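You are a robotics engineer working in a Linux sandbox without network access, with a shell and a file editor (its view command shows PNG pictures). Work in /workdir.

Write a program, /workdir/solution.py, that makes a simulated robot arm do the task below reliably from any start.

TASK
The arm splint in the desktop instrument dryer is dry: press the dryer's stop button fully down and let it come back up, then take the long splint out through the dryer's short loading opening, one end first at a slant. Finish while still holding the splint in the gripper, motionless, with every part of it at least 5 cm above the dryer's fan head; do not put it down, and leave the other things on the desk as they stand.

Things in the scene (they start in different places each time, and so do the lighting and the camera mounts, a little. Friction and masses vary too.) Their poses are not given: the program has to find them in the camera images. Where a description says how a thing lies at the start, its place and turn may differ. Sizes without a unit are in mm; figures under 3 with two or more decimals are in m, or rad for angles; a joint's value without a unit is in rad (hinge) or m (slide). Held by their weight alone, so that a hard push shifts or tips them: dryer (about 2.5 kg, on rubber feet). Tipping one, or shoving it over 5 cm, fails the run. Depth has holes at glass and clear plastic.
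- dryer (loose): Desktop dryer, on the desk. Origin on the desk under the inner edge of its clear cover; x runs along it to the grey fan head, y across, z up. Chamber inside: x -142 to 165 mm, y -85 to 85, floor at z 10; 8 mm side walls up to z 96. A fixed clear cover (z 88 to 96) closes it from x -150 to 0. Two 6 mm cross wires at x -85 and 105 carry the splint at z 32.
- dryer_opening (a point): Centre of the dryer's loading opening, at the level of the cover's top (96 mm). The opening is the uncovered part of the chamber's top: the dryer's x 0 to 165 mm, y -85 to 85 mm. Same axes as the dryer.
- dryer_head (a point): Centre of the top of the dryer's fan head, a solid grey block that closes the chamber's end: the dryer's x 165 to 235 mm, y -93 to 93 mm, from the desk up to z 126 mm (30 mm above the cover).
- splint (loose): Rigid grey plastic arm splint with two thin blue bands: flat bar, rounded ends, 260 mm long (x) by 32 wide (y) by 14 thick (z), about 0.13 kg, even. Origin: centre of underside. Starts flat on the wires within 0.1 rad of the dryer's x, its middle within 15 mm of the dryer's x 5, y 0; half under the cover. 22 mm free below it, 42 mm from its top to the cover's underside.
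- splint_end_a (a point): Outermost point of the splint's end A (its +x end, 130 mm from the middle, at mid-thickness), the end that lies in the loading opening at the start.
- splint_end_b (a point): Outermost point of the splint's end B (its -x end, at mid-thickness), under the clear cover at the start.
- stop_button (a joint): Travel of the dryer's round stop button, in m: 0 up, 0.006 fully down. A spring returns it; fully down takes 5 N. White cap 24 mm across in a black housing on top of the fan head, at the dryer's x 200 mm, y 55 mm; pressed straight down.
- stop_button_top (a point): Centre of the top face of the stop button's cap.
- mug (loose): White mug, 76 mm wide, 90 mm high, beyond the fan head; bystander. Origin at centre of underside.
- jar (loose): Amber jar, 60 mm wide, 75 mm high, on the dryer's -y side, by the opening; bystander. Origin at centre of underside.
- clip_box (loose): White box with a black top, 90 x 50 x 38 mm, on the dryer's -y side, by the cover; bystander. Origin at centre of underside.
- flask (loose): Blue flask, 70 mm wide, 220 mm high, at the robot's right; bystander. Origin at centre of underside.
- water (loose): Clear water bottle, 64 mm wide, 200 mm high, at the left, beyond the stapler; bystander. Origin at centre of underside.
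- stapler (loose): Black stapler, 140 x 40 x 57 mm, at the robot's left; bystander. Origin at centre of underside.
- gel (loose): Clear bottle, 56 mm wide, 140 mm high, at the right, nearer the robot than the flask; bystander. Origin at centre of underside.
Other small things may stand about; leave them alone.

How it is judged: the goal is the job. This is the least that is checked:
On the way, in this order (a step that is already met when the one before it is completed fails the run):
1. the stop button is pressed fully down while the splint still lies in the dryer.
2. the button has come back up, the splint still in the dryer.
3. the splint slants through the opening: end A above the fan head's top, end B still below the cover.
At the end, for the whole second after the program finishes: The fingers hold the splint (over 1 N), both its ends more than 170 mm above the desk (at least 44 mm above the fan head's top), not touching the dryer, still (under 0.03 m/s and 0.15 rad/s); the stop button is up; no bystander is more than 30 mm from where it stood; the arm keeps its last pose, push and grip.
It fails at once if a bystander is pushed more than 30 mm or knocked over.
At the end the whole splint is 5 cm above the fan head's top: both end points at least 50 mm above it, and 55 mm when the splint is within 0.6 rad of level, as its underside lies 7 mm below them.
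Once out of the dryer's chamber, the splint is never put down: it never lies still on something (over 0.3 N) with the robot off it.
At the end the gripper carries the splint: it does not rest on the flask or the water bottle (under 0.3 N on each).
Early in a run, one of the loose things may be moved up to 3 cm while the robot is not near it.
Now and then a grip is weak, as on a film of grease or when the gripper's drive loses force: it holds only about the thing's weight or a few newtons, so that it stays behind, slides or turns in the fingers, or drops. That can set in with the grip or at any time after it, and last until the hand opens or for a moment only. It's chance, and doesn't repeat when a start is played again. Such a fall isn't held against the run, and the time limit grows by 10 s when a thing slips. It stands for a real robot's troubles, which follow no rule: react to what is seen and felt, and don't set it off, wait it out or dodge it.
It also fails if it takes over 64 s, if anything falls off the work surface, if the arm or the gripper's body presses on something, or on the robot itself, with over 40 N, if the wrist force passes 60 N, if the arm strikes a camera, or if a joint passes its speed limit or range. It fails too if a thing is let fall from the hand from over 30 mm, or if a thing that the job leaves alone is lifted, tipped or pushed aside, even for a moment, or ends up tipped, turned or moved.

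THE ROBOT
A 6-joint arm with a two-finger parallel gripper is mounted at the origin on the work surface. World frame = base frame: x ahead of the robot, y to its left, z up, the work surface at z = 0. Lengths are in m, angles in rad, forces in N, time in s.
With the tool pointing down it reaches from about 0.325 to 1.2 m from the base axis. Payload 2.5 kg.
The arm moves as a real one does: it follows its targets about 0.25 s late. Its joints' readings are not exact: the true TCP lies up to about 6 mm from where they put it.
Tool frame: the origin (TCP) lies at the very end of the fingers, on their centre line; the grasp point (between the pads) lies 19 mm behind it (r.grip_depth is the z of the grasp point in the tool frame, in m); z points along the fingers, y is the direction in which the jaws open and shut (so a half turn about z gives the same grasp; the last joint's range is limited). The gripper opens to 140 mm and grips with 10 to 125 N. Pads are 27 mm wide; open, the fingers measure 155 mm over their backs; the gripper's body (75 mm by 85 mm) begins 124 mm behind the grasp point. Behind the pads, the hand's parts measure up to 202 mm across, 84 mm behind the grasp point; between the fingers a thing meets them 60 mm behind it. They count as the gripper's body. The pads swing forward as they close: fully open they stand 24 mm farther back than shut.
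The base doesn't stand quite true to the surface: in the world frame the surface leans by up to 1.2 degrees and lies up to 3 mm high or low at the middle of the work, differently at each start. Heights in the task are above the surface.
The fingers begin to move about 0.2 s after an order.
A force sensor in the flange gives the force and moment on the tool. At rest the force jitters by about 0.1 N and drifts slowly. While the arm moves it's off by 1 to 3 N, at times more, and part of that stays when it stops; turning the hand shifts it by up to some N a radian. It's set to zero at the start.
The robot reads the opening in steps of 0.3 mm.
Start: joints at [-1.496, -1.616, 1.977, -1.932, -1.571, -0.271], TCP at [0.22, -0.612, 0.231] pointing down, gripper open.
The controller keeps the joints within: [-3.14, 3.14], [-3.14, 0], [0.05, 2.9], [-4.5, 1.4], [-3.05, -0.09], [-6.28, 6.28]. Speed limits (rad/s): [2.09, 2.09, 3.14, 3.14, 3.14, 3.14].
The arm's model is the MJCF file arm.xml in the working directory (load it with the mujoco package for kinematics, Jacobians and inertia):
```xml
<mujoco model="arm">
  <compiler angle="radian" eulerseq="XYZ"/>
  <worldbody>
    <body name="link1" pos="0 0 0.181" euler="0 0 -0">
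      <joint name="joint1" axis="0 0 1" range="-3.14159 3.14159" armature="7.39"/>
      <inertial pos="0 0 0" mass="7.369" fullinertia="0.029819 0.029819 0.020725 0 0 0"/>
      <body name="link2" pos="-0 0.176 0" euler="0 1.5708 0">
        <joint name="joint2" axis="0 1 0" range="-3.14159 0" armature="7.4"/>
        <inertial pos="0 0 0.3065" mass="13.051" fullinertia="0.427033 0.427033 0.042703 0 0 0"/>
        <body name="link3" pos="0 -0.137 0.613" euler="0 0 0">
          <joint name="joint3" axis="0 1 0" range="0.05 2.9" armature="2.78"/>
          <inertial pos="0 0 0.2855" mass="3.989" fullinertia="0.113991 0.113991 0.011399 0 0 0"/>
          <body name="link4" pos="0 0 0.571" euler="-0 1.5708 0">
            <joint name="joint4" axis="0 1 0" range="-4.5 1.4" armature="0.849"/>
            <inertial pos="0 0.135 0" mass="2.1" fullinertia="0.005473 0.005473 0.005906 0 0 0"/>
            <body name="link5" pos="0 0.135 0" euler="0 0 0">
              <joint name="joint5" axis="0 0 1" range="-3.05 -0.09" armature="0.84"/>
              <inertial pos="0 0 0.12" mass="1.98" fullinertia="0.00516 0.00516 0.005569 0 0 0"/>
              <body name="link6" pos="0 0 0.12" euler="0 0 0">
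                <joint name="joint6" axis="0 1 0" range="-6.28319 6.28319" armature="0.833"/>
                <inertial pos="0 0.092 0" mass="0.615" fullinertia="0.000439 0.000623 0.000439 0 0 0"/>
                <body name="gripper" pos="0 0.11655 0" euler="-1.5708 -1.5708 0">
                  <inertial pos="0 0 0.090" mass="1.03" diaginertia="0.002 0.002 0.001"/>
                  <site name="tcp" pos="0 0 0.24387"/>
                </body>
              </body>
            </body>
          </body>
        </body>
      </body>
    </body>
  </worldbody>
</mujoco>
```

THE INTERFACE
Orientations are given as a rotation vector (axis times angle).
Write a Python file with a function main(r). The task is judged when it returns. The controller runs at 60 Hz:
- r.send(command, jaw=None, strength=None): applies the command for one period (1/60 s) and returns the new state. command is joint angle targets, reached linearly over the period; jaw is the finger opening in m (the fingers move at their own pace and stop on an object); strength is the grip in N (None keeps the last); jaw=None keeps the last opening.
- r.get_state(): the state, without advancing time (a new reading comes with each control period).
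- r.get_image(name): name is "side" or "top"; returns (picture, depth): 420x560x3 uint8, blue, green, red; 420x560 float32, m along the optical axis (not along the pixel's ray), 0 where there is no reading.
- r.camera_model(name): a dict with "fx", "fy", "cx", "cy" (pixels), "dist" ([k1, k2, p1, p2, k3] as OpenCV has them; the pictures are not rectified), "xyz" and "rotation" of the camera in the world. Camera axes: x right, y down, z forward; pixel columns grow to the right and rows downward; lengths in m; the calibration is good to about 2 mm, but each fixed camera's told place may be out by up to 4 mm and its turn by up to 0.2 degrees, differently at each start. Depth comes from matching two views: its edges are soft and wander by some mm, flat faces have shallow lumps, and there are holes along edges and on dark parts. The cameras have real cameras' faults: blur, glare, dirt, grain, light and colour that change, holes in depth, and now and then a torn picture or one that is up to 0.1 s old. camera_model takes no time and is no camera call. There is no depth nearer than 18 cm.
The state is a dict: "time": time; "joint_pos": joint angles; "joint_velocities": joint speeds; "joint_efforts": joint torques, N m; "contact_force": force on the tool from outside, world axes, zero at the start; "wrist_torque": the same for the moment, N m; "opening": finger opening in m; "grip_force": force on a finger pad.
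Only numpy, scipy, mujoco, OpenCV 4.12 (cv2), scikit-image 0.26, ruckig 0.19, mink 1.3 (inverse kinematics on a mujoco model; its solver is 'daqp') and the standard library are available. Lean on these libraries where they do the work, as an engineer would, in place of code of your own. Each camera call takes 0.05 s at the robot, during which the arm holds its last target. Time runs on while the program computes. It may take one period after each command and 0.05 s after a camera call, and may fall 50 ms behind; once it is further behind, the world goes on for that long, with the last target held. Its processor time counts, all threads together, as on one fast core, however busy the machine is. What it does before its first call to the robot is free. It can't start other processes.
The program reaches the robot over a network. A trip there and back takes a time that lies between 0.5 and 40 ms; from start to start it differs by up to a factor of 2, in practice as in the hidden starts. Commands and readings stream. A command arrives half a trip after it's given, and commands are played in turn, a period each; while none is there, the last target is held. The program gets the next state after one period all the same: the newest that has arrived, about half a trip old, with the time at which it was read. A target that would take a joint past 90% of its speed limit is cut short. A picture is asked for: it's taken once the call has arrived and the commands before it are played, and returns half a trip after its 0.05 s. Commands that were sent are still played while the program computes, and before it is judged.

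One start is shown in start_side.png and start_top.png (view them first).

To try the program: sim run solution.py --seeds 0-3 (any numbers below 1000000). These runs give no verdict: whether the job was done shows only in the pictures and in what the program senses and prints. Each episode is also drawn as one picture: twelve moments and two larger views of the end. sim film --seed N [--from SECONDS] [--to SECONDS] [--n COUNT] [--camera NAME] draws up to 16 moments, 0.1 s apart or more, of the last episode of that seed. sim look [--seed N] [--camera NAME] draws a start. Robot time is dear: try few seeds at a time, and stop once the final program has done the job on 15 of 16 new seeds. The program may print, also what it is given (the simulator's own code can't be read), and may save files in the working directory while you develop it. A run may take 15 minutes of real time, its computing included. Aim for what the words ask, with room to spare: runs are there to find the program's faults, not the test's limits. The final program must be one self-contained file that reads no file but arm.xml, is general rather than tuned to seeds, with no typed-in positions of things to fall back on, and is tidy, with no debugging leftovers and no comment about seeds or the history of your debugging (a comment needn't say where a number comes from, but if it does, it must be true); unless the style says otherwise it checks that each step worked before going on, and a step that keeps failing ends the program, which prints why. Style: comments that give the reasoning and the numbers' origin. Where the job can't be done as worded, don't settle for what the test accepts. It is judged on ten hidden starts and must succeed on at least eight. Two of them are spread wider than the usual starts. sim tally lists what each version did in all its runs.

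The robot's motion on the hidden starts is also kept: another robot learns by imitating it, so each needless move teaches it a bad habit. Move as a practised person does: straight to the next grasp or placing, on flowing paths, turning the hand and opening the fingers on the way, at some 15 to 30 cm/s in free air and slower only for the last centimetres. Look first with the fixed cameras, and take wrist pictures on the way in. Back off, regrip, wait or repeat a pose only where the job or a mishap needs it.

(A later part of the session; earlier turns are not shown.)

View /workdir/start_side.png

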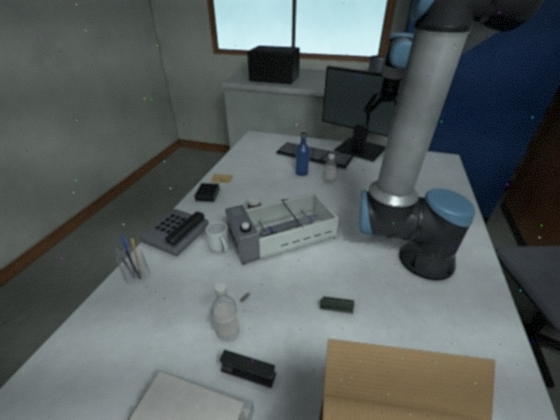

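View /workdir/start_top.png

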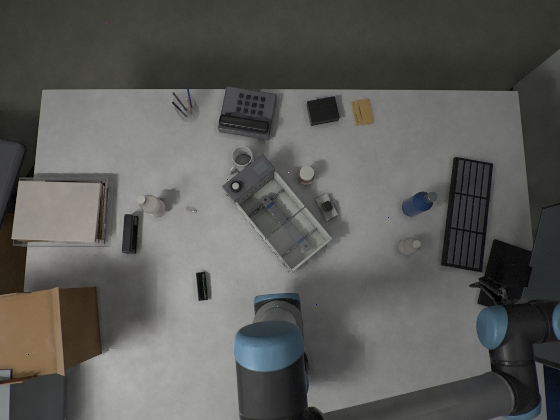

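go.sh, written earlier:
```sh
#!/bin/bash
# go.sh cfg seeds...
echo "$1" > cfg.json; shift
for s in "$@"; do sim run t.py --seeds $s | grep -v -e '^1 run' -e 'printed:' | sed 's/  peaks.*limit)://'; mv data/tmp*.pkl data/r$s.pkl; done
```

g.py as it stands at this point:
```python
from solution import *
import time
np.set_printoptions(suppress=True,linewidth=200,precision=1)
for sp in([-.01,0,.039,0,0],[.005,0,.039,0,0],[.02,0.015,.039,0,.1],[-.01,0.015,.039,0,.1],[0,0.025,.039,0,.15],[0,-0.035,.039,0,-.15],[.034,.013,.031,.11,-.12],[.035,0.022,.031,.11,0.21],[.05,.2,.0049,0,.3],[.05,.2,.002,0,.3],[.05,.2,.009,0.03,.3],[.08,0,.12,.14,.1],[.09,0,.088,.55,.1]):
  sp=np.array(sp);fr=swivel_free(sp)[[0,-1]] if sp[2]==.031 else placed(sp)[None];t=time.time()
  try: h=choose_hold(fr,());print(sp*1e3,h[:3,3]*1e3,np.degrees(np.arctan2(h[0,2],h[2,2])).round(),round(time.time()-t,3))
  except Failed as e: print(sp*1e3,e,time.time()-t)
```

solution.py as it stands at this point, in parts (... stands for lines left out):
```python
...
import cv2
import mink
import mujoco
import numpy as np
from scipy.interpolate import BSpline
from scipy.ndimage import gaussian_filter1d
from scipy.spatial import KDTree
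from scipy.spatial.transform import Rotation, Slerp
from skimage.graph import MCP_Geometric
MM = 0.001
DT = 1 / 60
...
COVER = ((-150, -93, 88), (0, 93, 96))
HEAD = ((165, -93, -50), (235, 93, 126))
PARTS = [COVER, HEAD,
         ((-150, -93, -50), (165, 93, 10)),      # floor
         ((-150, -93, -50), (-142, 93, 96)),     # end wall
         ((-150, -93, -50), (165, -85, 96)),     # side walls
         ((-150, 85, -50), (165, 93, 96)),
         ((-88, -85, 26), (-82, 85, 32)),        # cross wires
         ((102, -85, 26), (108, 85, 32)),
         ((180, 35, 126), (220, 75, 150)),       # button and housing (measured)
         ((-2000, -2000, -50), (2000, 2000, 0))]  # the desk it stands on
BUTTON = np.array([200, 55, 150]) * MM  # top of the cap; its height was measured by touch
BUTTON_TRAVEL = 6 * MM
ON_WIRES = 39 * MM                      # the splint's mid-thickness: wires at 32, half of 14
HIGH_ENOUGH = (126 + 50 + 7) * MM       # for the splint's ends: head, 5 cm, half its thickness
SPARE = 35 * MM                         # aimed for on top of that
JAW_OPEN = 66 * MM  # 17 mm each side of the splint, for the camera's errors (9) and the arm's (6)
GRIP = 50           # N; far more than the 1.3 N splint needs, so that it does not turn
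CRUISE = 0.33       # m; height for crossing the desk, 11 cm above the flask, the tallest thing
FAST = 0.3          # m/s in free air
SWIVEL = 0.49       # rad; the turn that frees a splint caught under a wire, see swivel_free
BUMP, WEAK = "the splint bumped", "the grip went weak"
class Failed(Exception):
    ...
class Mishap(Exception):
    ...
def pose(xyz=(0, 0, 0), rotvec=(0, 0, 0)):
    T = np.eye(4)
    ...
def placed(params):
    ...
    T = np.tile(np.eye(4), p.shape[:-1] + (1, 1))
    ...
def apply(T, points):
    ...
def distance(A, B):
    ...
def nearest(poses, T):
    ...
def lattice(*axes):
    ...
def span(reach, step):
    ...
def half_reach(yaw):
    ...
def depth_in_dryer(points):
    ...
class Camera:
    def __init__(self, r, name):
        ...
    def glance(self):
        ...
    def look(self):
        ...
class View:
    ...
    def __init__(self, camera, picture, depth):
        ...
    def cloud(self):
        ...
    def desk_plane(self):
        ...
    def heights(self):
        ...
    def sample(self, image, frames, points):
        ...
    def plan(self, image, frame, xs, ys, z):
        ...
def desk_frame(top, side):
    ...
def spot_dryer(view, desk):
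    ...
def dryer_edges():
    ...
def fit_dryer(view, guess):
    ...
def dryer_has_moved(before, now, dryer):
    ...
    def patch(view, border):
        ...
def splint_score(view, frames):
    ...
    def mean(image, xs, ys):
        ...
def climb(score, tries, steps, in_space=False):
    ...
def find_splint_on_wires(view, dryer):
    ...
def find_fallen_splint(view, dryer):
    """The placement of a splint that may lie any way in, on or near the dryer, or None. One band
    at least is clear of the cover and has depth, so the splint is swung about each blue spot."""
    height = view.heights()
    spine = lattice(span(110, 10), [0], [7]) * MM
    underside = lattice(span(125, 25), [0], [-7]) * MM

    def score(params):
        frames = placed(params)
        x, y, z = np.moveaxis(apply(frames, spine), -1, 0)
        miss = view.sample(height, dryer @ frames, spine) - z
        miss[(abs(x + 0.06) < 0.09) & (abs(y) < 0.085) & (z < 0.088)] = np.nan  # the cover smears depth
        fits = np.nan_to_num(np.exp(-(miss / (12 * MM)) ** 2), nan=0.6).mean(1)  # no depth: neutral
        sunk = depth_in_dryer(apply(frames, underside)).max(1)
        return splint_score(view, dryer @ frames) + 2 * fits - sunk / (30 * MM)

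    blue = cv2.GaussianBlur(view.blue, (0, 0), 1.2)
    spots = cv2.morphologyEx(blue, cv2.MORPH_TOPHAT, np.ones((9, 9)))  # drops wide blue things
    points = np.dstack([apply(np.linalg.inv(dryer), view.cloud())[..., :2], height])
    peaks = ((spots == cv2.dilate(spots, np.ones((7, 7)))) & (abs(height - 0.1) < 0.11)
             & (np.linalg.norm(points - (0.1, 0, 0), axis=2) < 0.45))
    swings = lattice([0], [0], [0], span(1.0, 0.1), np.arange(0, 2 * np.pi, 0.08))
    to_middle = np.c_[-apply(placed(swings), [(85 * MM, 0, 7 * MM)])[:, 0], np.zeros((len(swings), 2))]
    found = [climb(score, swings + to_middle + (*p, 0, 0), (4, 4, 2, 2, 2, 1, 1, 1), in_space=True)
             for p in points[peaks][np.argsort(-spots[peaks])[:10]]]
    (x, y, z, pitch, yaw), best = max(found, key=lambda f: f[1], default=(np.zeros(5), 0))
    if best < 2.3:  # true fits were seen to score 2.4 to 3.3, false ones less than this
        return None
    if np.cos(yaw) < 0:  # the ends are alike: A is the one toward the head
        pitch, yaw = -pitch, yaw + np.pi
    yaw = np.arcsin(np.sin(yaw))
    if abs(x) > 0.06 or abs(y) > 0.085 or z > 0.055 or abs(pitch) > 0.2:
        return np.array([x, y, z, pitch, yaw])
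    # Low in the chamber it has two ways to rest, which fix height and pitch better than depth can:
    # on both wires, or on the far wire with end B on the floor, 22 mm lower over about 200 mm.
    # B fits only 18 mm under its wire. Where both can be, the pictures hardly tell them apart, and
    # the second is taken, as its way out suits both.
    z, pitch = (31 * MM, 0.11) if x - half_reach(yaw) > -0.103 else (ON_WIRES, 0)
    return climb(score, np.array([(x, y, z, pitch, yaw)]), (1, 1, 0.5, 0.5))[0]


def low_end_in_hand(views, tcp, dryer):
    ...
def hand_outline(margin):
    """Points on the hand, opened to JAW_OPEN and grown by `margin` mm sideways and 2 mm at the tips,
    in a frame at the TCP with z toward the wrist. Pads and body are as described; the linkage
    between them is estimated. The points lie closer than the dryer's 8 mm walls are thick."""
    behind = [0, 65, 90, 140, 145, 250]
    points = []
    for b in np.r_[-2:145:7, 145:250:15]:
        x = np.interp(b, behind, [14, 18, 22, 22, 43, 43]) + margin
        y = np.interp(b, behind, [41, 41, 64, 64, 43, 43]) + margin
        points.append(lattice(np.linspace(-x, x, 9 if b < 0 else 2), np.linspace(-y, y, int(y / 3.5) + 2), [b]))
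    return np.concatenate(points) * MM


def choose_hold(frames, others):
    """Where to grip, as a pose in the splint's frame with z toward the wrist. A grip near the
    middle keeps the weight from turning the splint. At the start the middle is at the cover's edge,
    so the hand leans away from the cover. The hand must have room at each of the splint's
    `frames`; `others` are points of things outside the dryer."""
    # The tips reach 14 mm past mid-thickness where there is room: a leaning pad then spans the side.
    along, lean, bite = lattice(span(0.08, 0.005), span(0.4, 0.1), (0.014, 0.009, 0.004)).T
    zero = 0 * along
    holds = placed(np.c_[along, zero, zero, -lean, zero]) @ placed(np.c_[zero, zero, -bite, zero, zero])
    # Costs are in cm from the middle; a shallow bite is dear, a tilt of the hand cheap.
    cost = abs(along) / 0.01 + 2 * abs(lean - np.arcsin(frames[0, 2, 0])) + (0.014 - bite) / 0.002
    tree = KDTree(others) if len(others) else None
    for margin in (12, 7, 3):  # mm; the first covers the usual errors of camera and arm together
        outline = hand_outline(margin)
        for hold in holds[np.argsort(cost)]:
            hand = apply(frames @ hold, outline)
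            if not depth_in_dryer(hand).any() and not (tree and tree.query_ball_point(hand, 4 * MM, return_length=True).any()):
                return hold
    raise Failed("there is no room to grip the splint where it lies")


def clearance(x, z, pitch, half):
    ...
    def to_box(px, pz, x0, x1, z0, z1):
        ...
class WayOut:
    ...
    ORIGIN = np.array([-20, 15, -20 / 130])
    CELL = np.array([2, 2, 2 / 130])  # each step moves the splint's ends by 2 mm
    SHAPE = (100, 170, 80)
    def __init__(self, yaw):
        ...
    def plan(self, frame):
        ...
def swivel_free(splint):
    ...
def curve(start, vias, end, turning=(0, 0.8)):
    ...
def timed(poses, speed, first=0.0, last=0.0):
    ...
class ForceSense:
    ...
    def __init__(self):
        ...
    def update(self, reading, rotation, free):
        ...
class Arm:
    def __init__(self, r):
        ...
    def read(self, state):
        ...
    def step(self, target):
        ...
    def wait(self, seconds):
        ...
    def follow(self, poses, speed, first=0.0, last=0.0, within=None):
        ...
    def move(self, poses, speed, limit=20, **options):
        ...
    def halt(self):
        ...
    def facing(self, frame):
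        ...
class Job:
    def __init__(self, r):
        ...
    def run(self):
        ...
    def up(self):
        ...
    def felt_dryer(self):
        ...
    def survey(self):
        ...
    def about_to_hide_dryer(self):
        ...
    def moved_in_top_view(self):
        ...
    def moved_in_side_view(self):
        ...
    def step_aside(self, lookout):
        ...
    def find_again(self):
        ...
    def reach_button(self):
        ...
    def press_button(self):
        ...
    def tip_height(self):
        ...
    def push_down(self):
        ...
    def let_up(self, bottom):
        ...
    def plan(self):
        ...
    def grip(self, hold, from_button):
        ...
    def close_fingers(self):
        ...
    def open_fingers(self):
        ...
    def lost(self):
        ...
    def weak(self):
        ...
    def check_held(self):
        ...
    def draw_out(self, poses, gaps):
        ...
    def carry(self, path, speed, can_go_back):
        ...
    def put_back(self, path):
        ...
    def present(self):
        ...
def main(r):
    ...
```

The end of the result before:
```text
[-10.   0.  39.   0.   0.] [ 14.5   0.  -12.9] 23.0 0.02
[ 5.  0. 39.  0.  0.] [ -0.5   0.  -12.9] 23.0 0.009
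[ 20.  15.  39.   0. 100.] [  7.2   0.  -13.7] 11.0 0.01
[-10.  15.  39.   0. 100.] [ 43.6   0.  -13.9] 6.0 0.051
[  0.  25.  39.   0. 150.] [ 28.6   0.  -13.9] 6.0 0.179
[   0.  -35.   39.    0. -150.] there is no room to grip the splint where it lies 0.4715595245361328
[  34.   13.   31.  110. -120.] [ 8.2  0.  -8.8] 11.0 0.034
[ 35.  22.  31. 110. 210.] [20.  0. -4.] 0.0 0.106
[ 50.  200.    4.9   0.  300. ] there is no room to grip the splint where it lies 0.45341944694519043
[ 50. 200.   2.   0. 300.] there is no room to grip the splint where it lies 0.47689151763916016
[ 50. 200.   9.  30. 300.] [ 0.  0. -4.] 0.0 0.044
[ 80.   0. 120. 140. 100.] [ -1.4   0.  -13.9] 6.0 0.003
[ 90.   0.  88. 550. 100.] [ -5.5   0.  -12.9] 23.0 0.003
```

```bash
cd /workdir; python - <<'E'
s=open('solution.py').read()
def rep(a,b):
    global s
    assert s.count(a)==1,(s.count(a),a)
    s=s.replace(a,b)
def between(a,b,new):
    global s
    i=s.index(a);j=s.index(b,i);s=s[:i]+new+s[j:]
rep('''        y = np.interp(b, behind, [41, 41, 64, 64, 43, 43]) + margin
''','''        # The linkage's elbows pass above the walls, so they get less of the margin.
        y = np.interp(b, behind, np.add([41, 41, 64, 64, 43, 43], margin * np.array([1, 1, 0.3, 0.3, 1, 1])))
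''')
between("    tree = KDTree(others)","    raise Failed(\"there is no room",'''    # A margin of 12 mm covers the usual errors of camera and arm together; less has its price.
    outlines, prices = [hand_outline(margin) for margin in (12, 7, 2)], (0, 3, 8)
    tree = KDTree(others) if len(others) else None
    for index in np.argsort(np.add.outer(prices, cost), axis=None):
        outline, hold = outlines[index // len(holds)], holds[index % len(holds)]
        hand = apply(frames @ hold, outline)
        if depth_in_dryer(hand).any() or (tree and tree.query_ball_point(hand, 4 * MM, return_length=True).any()):
            continue
        return hold
''')
rep("        return np.array([x, y, z, pitch, yaw])","        return np.array([x, y, max(z, 7 * MM + 0.13 * abs(np.sin(pitch))), pitch, yaw])  # not below the desk")
open('solution.py','w').write(s)
E
sed -i 's/\.0049/.007/; s/\[.05,.2,.002,0,.3\],//' g.py; python g.py; awk 'length>120{print FILENAME": "FNR": "length}' solution.py; sed -n '/^class Job/,$p' solution.py
```

```text
[-10.   0.  39.   0.   0.] [ 14.5   0.  -12.9] 23.0 0.02
[ 5.  0. 39.  0.  0.] [ -0.5   0.  -12.9] 23.0 0.01
[ 20.  15.  39.   0. 100.] [ -4.1   0.  -13.4] 17.0 0.006
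[-10.  15.  39.   0. 100.] [ 37.2   0.  -13.7] 11.0 0.041
[  0.  25.  39.   0. 150.] [ 28.6   0.  -13.9] 6.0 0.079
[   0.  -35.   39.    0. -150.] [30.  0. -9.] 0.0 0.316
[  34.   13.   31.  110. -120.] [  0.9   0.  -13.4] 17.0 0.008
[ 35.  22.  31. 110. 210.] [  2.2   0.  -13.7] 11.0 0.036
[ 50. 200.   7.   0. 300.] [ 0.  0. -4.] 0.0 0.053
[ 50. 200.   9.  30. 300.] [ 0.  0. -4.] 0.0 0.053
[ 80.   0. 120. 140. 100.] [ -1.4   0.  -13.9] 6.0 0.004
[ 90.   0.  88. 550. 100.] [ -5.5   0.  -12.9] 23.0 0.004
solution.py: 648: 129
class Job:
    def __init__(self, r):
        self.way_straight, self.way_swivelled = WayOut(0), WayOut(SWIVEL)
        self.arm = Arm(r)
        self.top, self.side = Camera(r, "top"), Camera(r, "side")
        self.home = self.arm.target
        self.lookout = None      # the last pose on the way in that leaves the dryer in view
        self.height_error = 0.0  # of the dryer, as the arm feels it at the button
        self.others = ()         # points of the things around a splint that has fallen

    def run(self):
        self.survey()
        self.reach_button()
        self.press_button()
        for attempt in range(4):
            try:
                if attempt:
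                    self.find_again()
                poses, gaps, hold = self.plan()
                self.grip(hold, from_button=not attempt)
                self.draw_out(poses, gaps)
                self.present()
                return
            except Mishap as mishap:
                print(f"{self.arm.state['time']:.1f} s: {mishap}")
        raise Failed("the splint could not be taken out in four attempts")

    @property
    def up(self):
        return self.dryer[:3, 2]

    @property
    def felt_dryer(self):
        """The dryer's pose for the arm, whose readings are a few mm off."""
        return self.dryer @ pose((0, 0, self.height_error))

    # ---- looking

    def survey(self):
        """Finds the dryer and the splint on its wires."""
        for _ in range(4):
            self.top_view, self.side_view = self.top.look(), self.side.glance()
            guess = spot_dryer(self.top_view, desk_frame(self.top_view, self.side_view))
            if guess is None:
                continue
            self.dryer, dryer_match = fit_dryer(self.top_view, guess)
            self.splint, splint_match = find_splint_on_wires(self.top_view, self.dryer)
            if dryer_match > 0.25 and splint_match > 0.5:
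                return
        raise Failed("the top camera shows no dryer with a splint in it")

    def about_to_hide_dryer(self):
        """Whether the commanded wrist, as balls of 7 cm radius, meets the dryer in the top view."""
        corners = apply(self.top.P @ self.dryer, np.array([(-150, -93, 96), (235, -93, 96), (235, 93, 96), (-150, 93, 96)]) * MM)
        outline = np.float32(corners[:, :2] / corners[:, 2:])
        joints = [self.arm.commanded.data.body(name).xpos for name in ("link4", "link5", "link6", "gripper")]
        return any(-cv2.pointPolygonTest(outline, (u / w, v / w), True) < 0.07 * self.top.focal / w
                   for u, v, w in apply(self.top.P, joints))

    def moved_in_top_view(self):
        view = self.top.glance()
        splint, _ = find_splint_on_wires(view, self.dryer)
        scores = splint_score(view, self.dryer @ placed([splint, self.splint]))
        return scores[1] < 0.7 * scores[0] or dryer_has_moved(self.top_view, view, self.dryer)

    def moved_in_side_view(self):
        """A second picture has to agree, as one may be torn."""
        return all(dryer_has_moved(self.side_view, self.side.glance(), self.dryer) for _ in range(2))

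    def step_aside(self, lookout):
        """Draws the hand back along its own axis and out of the top camera's view of the dryer."""
        arm, end = self.arm, lookout.copy()
        end[2, 3] = CRUISE
        here, back = arm.target[:3, 3], -arm.target[:3, 2]
        rise = max(CRUISE - here[2], 0)
        # The hand may be in the chamber, so it turns only once it is up.
        path = curve(arm.target, [here + 0.5 * rise * back, here + 1.1 * rise * back], end, turning=(0.4, 1))
        if not arm.move(path, np.clip(3 * distance(path, path[0]), 0.05, FAST), limit=25, within=0.01):
            raise Failed("the hand met something while drawing back")
        arm.free = True

    def find_again(self):
        """After a mishap nothing is taken for granted: the dryer too may have been shifted."""
        for lookout in (self.lookout, self.home):
            self.step_aside(lookout)
            view = self.top.look()
            dryer, match = fit_dryer(view, self.dryer)
            if match > 0.25:
                self.dryer = dryer
            splint = find_fallen_splint(view, self.dryer)
            if splint is not None:
                break
        else:
            raise Failed("the splint is nowhere to be seen")
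        self.splint = splint
        p = apply(np.linalg.inv(self.dryer), view.cloud()[view.heights() > 0.02])
        in_dryer = (abs(p[:, :2] - (0.0425, 0)) < (0.205, 0.105)).all(1)
        in_splint = (abs(apply(np.linalg.inv(placed(splint)), p)) < (0.14, 0.028, 0.03)).all(1)
        self.others = p[~in_dryer & ~in_splint]

    # ---- the button

    def reach_button(self):
        """Goes to 15 mm above the cap, shutting the fingers on the way. Something may be moved
        early on, so the top camera looks again just before the arm blocks its view, and the side
        camera as the hand slows down."""
        arm = self.arm
        arm.jaw = 0.0
        for _ in range(3):
            hover = arm.facing(self.dryer @ pose(BUTTON + (0, 0, 15 * MM)))
            a, b = arm.target[:3, 3], hover[:3, 3]
            vias = [(*(a + share * (b - a))[:2], CRUISE) for share in (0.15, 0.6)]
            path = curve(arm.target, vias + [b + 0.12 * self.up], hover)
            checked = False
            for _ in arm.follow(path, np.clip(4 * distance(path, hover), 0.04, FAST), last=0.02):
                if arm.push > 20:
                    arm.halt()
                    raise Failed("the hand met something on its way to the button")
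                near = distance(arm.target, hover) < 0.02
                if self.lookout is None and (near or self.about_to_hide_dryer()):
                    self.lookout = arm.target
                    if self.moved_in_top_view():
                        break
                if near and not checked:
                    checked = True
                    if self.moved_in_side_view():
                        self.step_aside(self.lookout)
                        break
            else:
                return
            print(f"{arm.state['time']:.1f} s: the dryer or the splint has been moved")
            self.survey()
        raise Failed("the dryer does not stay put")

    def press_button(self):
        for _ in range(3):
            bottom, travel = self.push_down()
            if self.let_up(bottom) and travel > BUTTON_TRAVEL / 3:  # a miss meets no spring at all
                self.height_error = bottom - (BUTTON[2] - BUTTON_TRAVEL)
                return
            print(f"{self.arm.state['time']:.1f} s: the button did not go down and come up")
            self.step_aside(self.lookout)
            self.survey()
            self.reach_button()
        raise Failed("the stop button cannot be pressed")

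    def tip_height(self):
        return (self.arm.tcp[:3, 3] - self.dryer[:3, 3]) @ self.up

    def push_down(self):
        """Presses to the button's stop; returns the tips' height there and the travel felt.

        The arm lags and is stiff (12 N/mm measured), so the target is kept only as far below the
        tips as the spring says the stop is: its force was measured to rise 0.6 N/mm up to the 5 N
        of full travel. Another 0.6 mm makes about 10 N on the stop."""
        arm, hover = self.arm, self.arm.target
        top = goal = (hover[:3, 3] - self.dryer[:3, 3]) @ self.up
        untouched, pressed = top, 0.0
        for _ in range(round(5 / DT)):
            height, force = self.tip_height(), arm.force @ self.up
            arm.free = arm.free and height > BUTTON[2] + 13 * MM
            if force < 2:
                untouched = height
            pressed = pressed + DT if force > 7 else 0.0
            if pressed > 0.15:
                return height, untouched - height
            if height < BUTTON[2] - 25 * MM:
                break
            lead = (np.clip((5 - force) / 0.6, 0, 4) + 0.6) * MM
            if height < goal + 5 * MM:  # until then the arm is still catching up
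                goal = height - lead
            arm.step(pose((goal - top) * self.up) @ hover)
        return self.tip_height(), 0.0

    def let_up(self, bottom):
        """Starts to rise; returns whether the cap followed. Its spring gives about 3 N half way."""
        arm, forces = self.arm, []
        while self.tip_height() < bottom + 4.5 * MM:
            arm.step(pose(0.03 * DT * self.up) @ arm.target)
            if self.tip_height() > bottom + 1.5 * MM:
                forces.append(arm.force @ self.up)
        return np.mean(forces or [0]) > 1

    # ---- the splint

    def plan(self):
        """The splint's poses on its way out, the gap at each, and where to hold it."""
        lying = placed(self.splint)
        (bx, by, bz), (_, _, az) = apply(lying, [(-0.13, 0, 0), (0.13, 0, 0)]) / MM
        if -142 < bx < 0 and abs(by) < 85 and bz < 29 and az < 120:  # shut in between wire and head
            swivel = swivel_free(self.splint)
            poses, gaps = self.way_swivelled.plan(swivel[-1])
            return (np.concatenate([swivel[:-1], poses]), np.r_[np.full(len(swivel) - 1, 6 * MM), gaps],
                    choose_hold(swivel[[0, -1]], self.others))
        return *self.way_straight.plan(lying), choose_hold(lying[None], self.others)

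    def grip(self, hold, from_button):
        arm = self.arm
        lying = self.felt_dryer @ placed(self.splint)
        grasp = arm.facing(lying @ hold)
        self.in_hand = np.linalg.inv(lying) @ grasp
        goal, back = grasp[:3, 3], -grasp[:3, 2]
        if from_button:
            vias = [arm.target[:3, 3] + 0.03 * self.up, goal + 0.17 * back, goal + 0.08 * back]
        else:
            vias = [(*(goal + 0.2 * back)[:2], CRUISE), goal + 0.18 * back, goal + 0.08 * back]
        path = curve(arm.target, vias, grasp, turning=(0, 0.6))
        arm.jaw = JAW_OPEN
        speed = np.clip(3 * distance(path, grasp), 0.05, FAST)
        for _ in arm.follow(path, speed, first=0.03 * from_button, within=3 * MM):
            left = distance(arm.tcp, grasp)
            arm.free = left > 0.05 and distance(arm.tcp, path[0]) > 0.015
            if arm.push > (6 if left < 0.08 else 20):
                arm.halt()
                if left > 7 * MM:
                    raise Mishap("the fingers met something on their way to the splint")
                break  # the tips have touched what the splint lies on, which is deep enough
        self.close_fingers()

    def close_fingers(self):
        """Shuts the fingers, waits until they have stood still for 0.1 s, and checks the catch."""
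        arm, openings = self.arm, []
        arm.jaw, arm.strength = 0.0, GRIP
        for _ in range(round(1.5 / DT)):
            arm.wait(DT)
            openings.append(arm.state["opening"])
            if openings[-1] < JAW_OPEN - 10 * MM and np.ptp(openings[-7:]) < 0.5 * MM:
                break
        if self.lost() or openings[-1] > 40 * MM:
            self.open_fingers()
            raise Mishap("the fingers did not close on the splint")

    def open_fingers(self):
        self.arm.jaw = JAW_OPEN
        self.arm.wait(0.45)

    def lost(self):
        return self.arm.state["opening"] < 8 * MM  # the splint is 14 mm at its thinnest

    def weak(self):
        return self.arm.state["grip_force"] < 0.4 * GRIP

    def check_held(self):
        if self.lost():
            self.arm.halt()
            raise Mishap("the splint slipped out of the fingers")

    def draw_out(self, poses, gaps):
        """Follows the way out, slowing as the gap narrows, and deals with what is felt on it."""
        arm = self.arm
        path = self.felt_dryer @ poses @ self.in_hand
        speed = np.clip(9 * gaps, 0.035, 0.22)
        can_go_back = apply(poses, [(-0.13, 0, 0)])[:, 0, 0] < -0.09  # end B is not past its wire
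        start, here = arm.tcp, 0
        for _ in range(6):
            trouble = self.carry(path[here:], speed[here:], can_go_back[here:])
            if not trouble:
                return
            print(f"{arm.state['time']:.1f} s: {trouble}")
            here = min(nearest(path, arm.tcp), len(path) - 2)
            arm.halt()
            if trouble == BUMP:  # go on from where the hand has given way to
                path[here:, :3, 3] += arm.target[:3, 3] - path[here, :3, 3]
                arm.wait(0.25)
            elif distance(arm.tcp, start) < 6 * MM:  # hardly lifted, so it still lies as it did
                self.put_back(path[here::-1])
                arm.move(curve(arm.target, [], path[0]), 0.025, within=2 * MM)
                self.close_fingers()
                here = 0
            else:
                break
        self.put_back(path[here::-1])
        raise Mishap("the splint was laid back for a new grip")

    def carry(self, path, speed, can_go_back):
        """Takes the splint along the path; returns the trouble that stopped it, if any. A weak grip
        stops it only while it can be laid back; later all there is to do is squeeze and go on."""
        arm = self.arm
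        start, preload = arm.tcp, arm.push  # closing presses the splint on its support
        for _ in arm.follow(path, speed, within=2 * MM):
            self.check_held()
            # 10 N is well above the sensor's errors and well below the dryer's 25 N of weight.
            if arm.push > 10 + (min(preload, 10) if distance(arm.tcp, start) < 4 * MM else 0):
                return BUMP
            if self.weak():
                if can_go_back[nearest(path, arm.target)]:
                    return WEAK
                arm.strength = 2 * GRIP
        return None

    def put_back(self, path):
        """Retraces the way until the splint rests, and lets go. It may hang lower in the fingers
        than before and land early, hence the low speed."""
        arm = self.arm
        for _ in arm.follow(np.array([arm.target, *path, path[-1]]), 0.025, within=MM):
            self.check_held()
            if arm.push > 8:
                arm.halt()
                break
        self.open_fingers()

    def present(self):
        """Ends once the splint is seen to be high enough and to stay where it is. It may have
        turned or slid in the fingers, and then has to go higher."""
        arm = self.arm
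        held = np.linalg.inv(self.felt_dryer) @ arm.target @ np.linalg.inv(self.in_hand)
        expected = held[2, 3] - 0.13 * abs(held[2, 0])
        # The first look is compared with the plan, which it was seen to undercut by up to 16 mm;
        # later looks are compared with the one before. A weak grip always gets a second look.
        for look in range(6):
            low = low_end_in_hand([self.top.glance(), self.side.glance()], arm.tcp, self.dryer)
            if low is None:  # allow for it hanging straight down from a grip 5 cm off its middle
                low = self.tip_height() - 0.18
            arm.wait(0.1)
            self.check_held()
            if look:
                steady = abs(low - expected) < 12 * MM and arm.state["grip_force"] > 1.2
            else:
                steady = abs(low - expected) < 25 * MM and not self.weak()
            if steady and low > HIGH_ENOUGH + 8 * MM:
                return
            print(f"{arm.state['time']:.1f} s: the splint's lower end is at {low / MM:.0f} mm")
            arm.strength = 2 * GRIP
            rise = max(HIGH_ENOUGH + SPARE - low, 0)
            for _ in arm.follow(curve(arm.target, [], pose(rise * self.up) @ arm.target), 0.15, within=MM):
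                self.check_held()
            arm.wait(0.3)
            self.check_held()
            expected = low + rise
        raise Failed("the splint does not stay still in the fingers")


def main(r):
    try:
        Job(r).run()
        print("Done: the dryer is stopped and the splint is held clear above it.")
    except Failed as reason:
        print(f"Stopped: {reason}.")
```

```bash
cd /workdir; python - <<'E'
s=open('solution.py').read()
a='''        corners = apply(self.top.P @ self.dryer, np.array([(-150, -93, 96), (235, -93, 96), (235, 93, 96), (-150, 93, 96)]) * MM)
'''
assert a in s
s=s.replace(a,'''        rim = np.array([(-150, -93, 96), (235, -93, 96), (235, 93, 96), (-150, 93, 96)]) * MM
        corners = apply(self.top.P @ self.dryer, rim)
''')
s=s.replace('''    def grip(self, hold, from_button):
''','''    def grip(self, hold, from_button):
        """Curves over to the splint, opening on the way, and comes down along the fingers' axis."""
''')
open('solution.py','w').write(s)
E
sim run solution.py --seeds 1000-1007 | grep -v 'printed:' | sed 's/  peaks.*limit)://'
```

```text
seed 1000: ran (13.57 s)
 {'wrist_N': 17.74, 'joint_speed': 0.27}
    Done: the dryer is stopped and the splint is held clear above it.
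seed 1001: ran (14.02 s)
 {'wrist_N': 11.63, 'joint_speed': 0.33}
    Done: the dryer is stopped and the splint is held clear above it.
seed 1002: ran (13.84 s)
 {'wrist_N': 11.11, 'joint_speed': 0.28}
    Done: the dryer is stopped and the splint is held clear above it.
seed 1003: ran (13.5 s)
 {'wrist_N': 12.58, 'joint_speed': 0.31}
    Done: the dryer is stopped and the splint is held clear above it.
seed 1004: ran (13.4 s)
 {'wrist_N': 15.63, 'joint_speed': 0.27}
    Done: the dryer is stopped and the splint is held clear above it.
seed 1005: ran (13.87 s)
 {'wrist_N': 14.3, 'joint_speed': 0.27}
    Done: the dryer is stopped and the splint is held clear above it.
seed 1006: ran (13.32 s)
 {'wrist_N': 14.49, 'joint_speed': 0.25}
    Done: the dryer is stopped and the splint is held clear above it.
seed 1007: ran (13.87 s)
 {'wrist_N': 12.84, 'joint_speed': 0.28}
    Done: the dryer is stopped and the splint is held clear above it.
seed 1000 drawn, picture: /workdir/pics/film_57_1000.png
seed 1001 drawn, picture: /workdir/pics/film_57_1001.png
seed 1002 drawn, picture: /workdir/pics/film_57_1002.png
seed 1003 drawn, picture: /workdir/pics/film_57_1003.png
seed 1004 drawn, picture: /workdir/pics/film_57_1004.png
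seed 1005 drawn, picture: /workdir/pics/film_57_1005.png
seed 1006 drawn, picture: /workdir/pics/film_57_1006.png
seed 1007 drawn, picture: /workdir/pics/film_57_1007.png
8 run
```

```bash
cd /workdir; sim run solution.py --seeds 1008-1015 | grep -v -e 'printed:' -e drawn | sed 's/  peaks.*limit)://'; python - <<'E'
import cv2,glob,numpy as np
ims=[]
for s in range(1000,1016):
    im=cv2.imread(glob.glob(f'pics/film_*_{s}.png')[0]);c=im[675+60:675+300,600+190:600+430]
    c=cv2.resize(c,None,fx=1.8,fy=1.8,interpolation=2);cv2.putText(c,str(s),(5,20),0,.7,(0,255,255),2);ims.append(c)
cv2.imwrite('a.png',np.vstack([np.hstack(ims[i*4:i*4+4]) for i in range(4)]))
E
```

View /workdir/a.png

```text
seed 1008: ran (13.82 s)
 {'wrist_N': 14.12, 'joint_speed': 0.31}
    Done: the dryer is stopped and the splint is held clear above it.
seed 1009: ran (13.72 s)
 {'wrist_N': 12.4, 'joint_speed': 0.27}
    Done: the dryer is stopped and the splint is held clear above it.
seed 1010: ran (13.97 s)
 {'wrist_N': 18.02, 'joint_speed': 0.3}
    Done: the dryer is stopped and the splint is held clear above it.
seed 1011: ran (14.12 s)
 {'wrist_N': 13.57, 'joint_speed': 0.28}
    Done: the dryer is stopped and the splint is held clear above it.
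seed 1012: ran (13.8 s)
 {'wrist_N': 12.26, 'joint_speed': 0.31}
    Done: the dryer is stopped and the splint is held clear above it.
seed 1013: ran (13.7 s)
 {'wrist_N': 17.59, 'joint_speed': 0.27}
    Done: the dryer is stopped and the splint is held clear above it.
seed 1014: ran (15.48 s)
 {'wrist_N': 17.63, 'joint_speed': 0.32}
    9.7 s: the grip went weak
    Done: the dryer is stopped and the splint is held clear above it.
seed 1015: ran (13.85 s)
 {'wrist_N': 12.64, 'joint_speed': 0.28}
    Done: the dryer is stopped and the splint is held clear above it.
8 run
```

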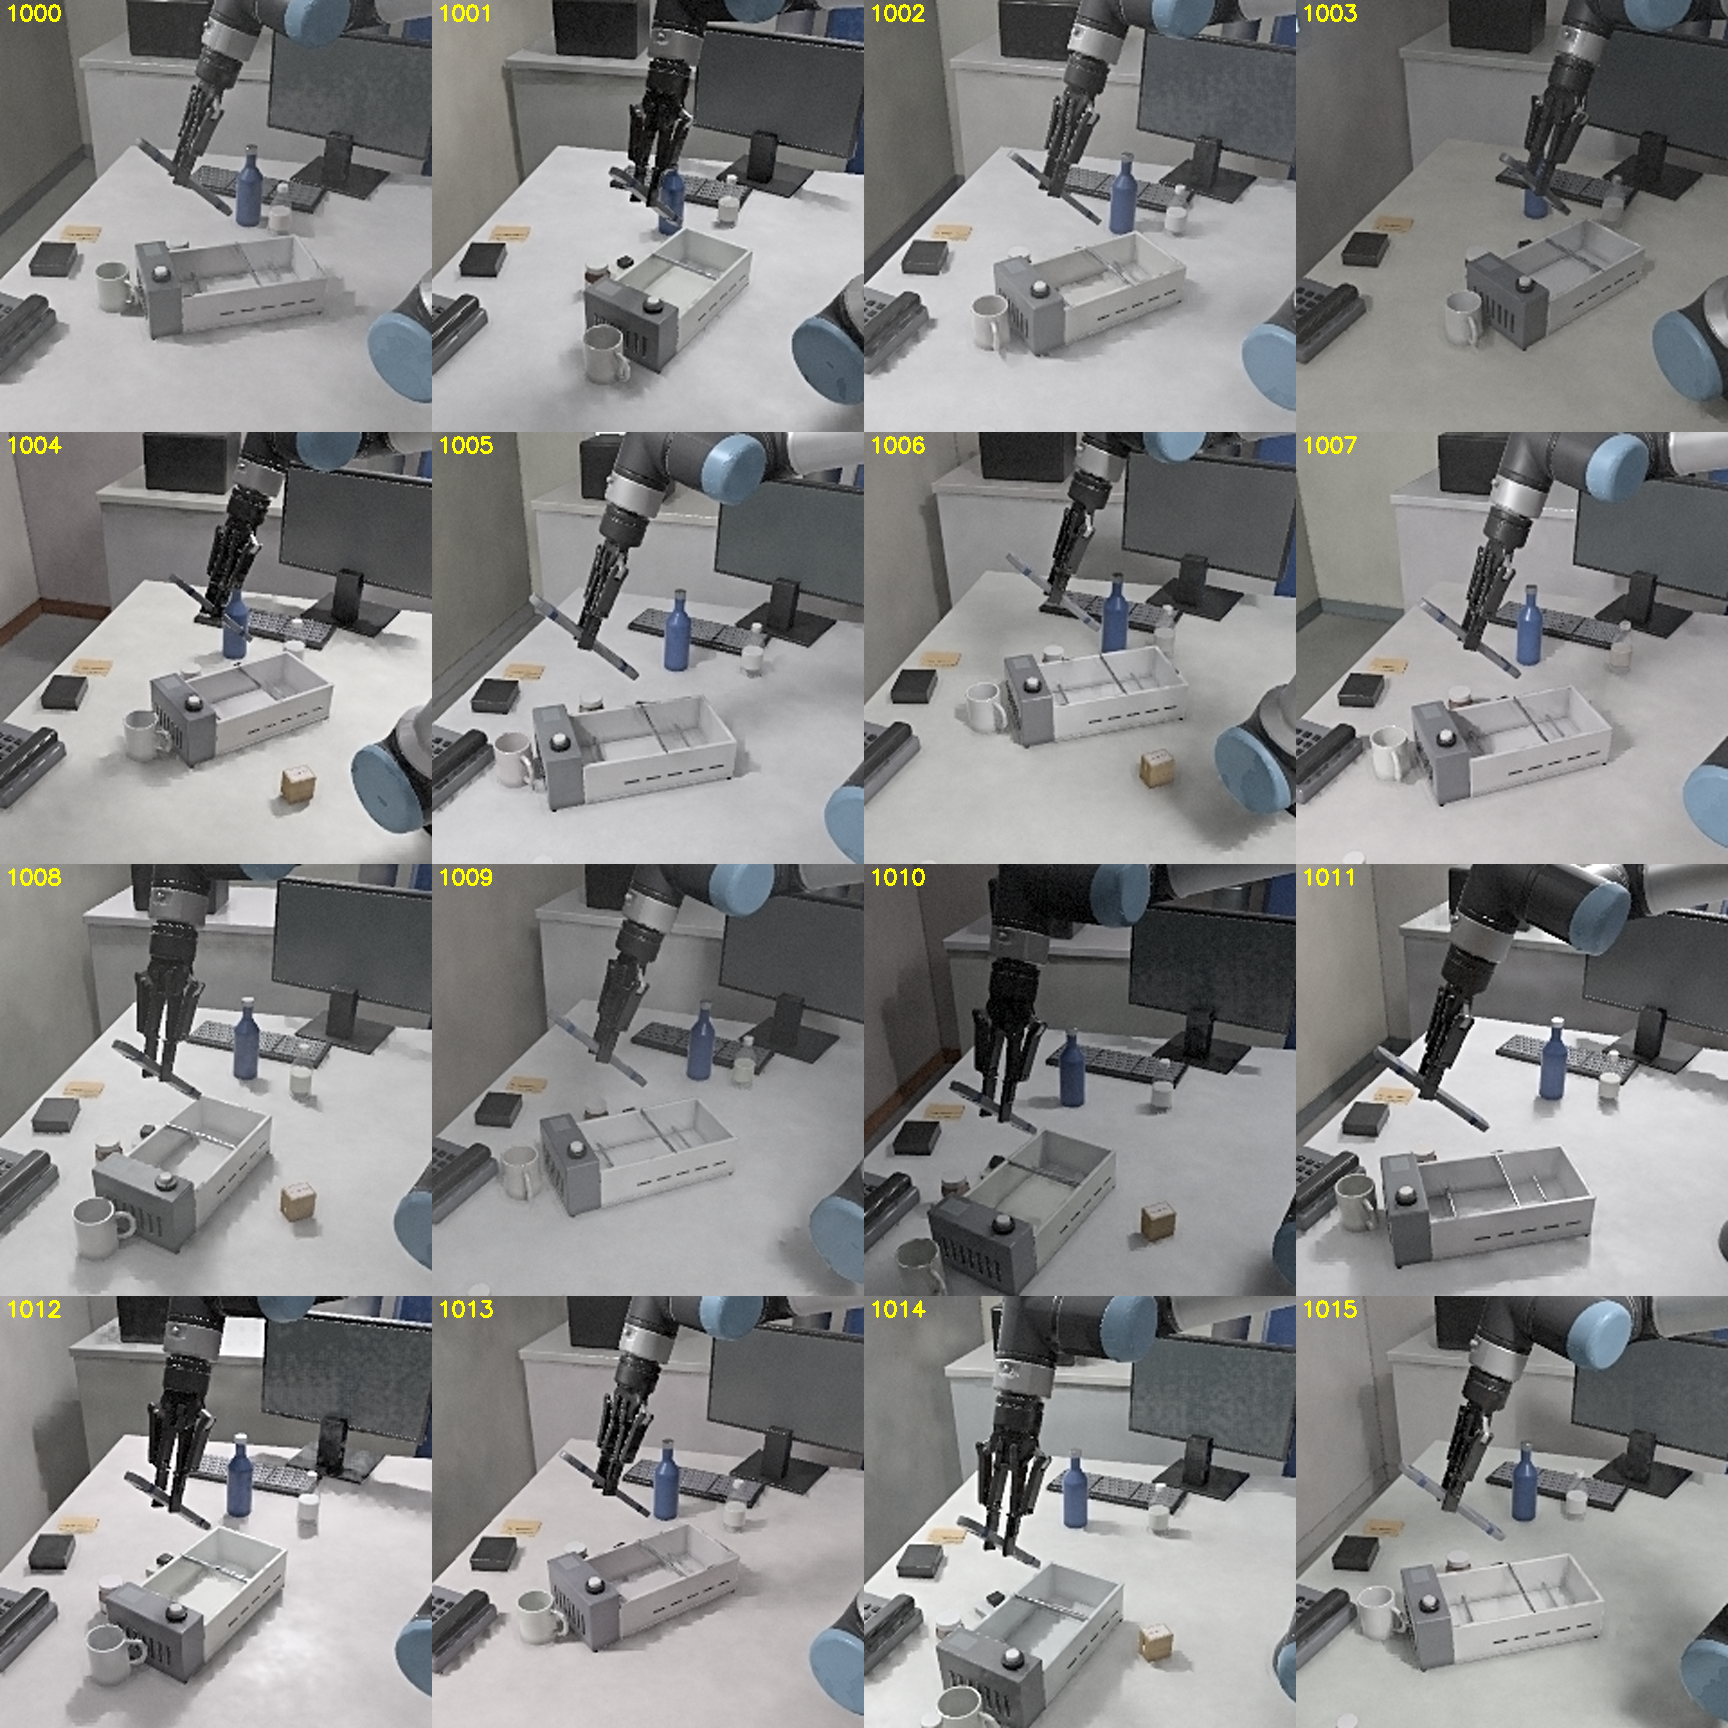

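```bash
cd /workdir; cat > off.py <<'E'
import pickle
from solution import *
np.set_printoptions(suppress=True,precision=1)
class R:
    def camera_model(s,n): return s.m[n]
    def get_image(s,n): return s.fr.pop(0)
W=WayOut(0),WayOut(SWIVEL)
for s in (12,13,16,17,23,24,27,28):
    d=pickle.load(open(f'data/r{s}.pkl','rb'));r=R();r.m=d['m']
    for n,i,D,sp in d['notes'][1:]:
        r.fr=[p[2] for p in d['pics'] if p[0]=='top' and p[1]<=i][-3:]
        j=Job.__new__(Job);j.way_straight,j.way_swivelled=W;j.top=Camera(r,'top');j.dryer=D;j.lookout=j.home=None;j.step_aside=lambda x:None
        j.find_again();P,g,h=j.plan()
        print(s,j.splint*[1e3,1e3,1e3,57.3,57.3],len(P),'hold',h[:3,3]*1e3,round(np.degrees(np.arctan2(h[0,2],h[2,2]))),'end',round((P[-1,2,3]-.13*abs(P[-1,2,0]))*1e3))
E
python off.py; mkdir -p dev; mv an.py cap.py dd.py e.py e2.py f.py ff.py g.py geo.py go.sh grab.py off.py p1.py per.py pl.py sp.py t.py v.py v1.py watch.py cfg.json ?.png data dev/; sim tally | tail -12; grep -n -i -e seed -e pickle -e 'open(' solution.py; ls
```

```text
12 [20.2 -0.9 39.   0.  -0.9] 153 hold [ -4.1   0.  -13.4] 17 end 219
13 [-2.1 11.  39.   0.  -5.6] 153 hold [ 14.5   0.  -12.9] 23 end 219
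13 [34.6  9.9 31.   6.3 -5.6] 167 hold [  0.9   0.  -13.4] 17 end 220
16 [ 5.2 -9.7 39.   0.   3.4] 153 hold [  4.5   0.  -12.9] 23 end 219
16 [ 32.9 -10.6  31.    6.3   5.2] 167 hold [  0.9   0.  -13.4] 17 end 220
17 [32.4 -5.3 31.   6.3  9.2] 167 hold [  0.9   0.  -13.4] 17 end 220
23 [ 80.2  -0.7 120.4   8.    6.3] 59 hold [ -1.4   0.  -13.9] 6 end 218
24 [ 49.4 206.6   7.   -0.   21.1] 107 hold [ 0.  0. -4.] 0 end 219
27 [34.9  4.7 31.   6.3 -6.2] 167 hold [  0.9   0.  -13.4] 17 end 220
28 [35.7  4.5 31.   6.3 11.2] 167 hold [  0.9   0.  -13.4] 17 end 220
version 1, grab.py: 1 runs, on seeds 0; peak wrist force 0 N, highest fall 0 mm, largest shift of a thing to be left alone 0 mm
version 2, grab.py: 12 runs, on seeds 0-11; peak wrist force 0 N, highest fall 0 mm, largest shift of a thing to be left alone 0 mm
version 3, solution.py: 1 runs, on seeds 0; peak wrist force 34 N, highest fall 0 mm, largest shift of a thing to be left alone 0 mm
version 4, watch.py: 8 runs, on seeds 0-7; peak wrist force 0 N, highest fall 0 mm, largest shift of a thing to be left alone 0 mm
version 5, t.py: 16 runs, on seeds 1-4,6,8-9,11-18; peak wrist force 46 N, highest fall 154 mm, largest shift of a thing to be left alone 0 mm
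version 6, t.py: 11 runs, on seeds 19-28; peak wrist force 18 N, highest fall 140 mm, largest shift of a thing to be left alone 0 mm
version 7, solution.py as it stands: 16 runs, on seeds 1000-1015; peak wrist force 18 N, highest fall 0 mm, largest shift of a thing to be left alone 0 mm
arm.xml
dev
pics
solution.py
start_side.png
start_top.png
```

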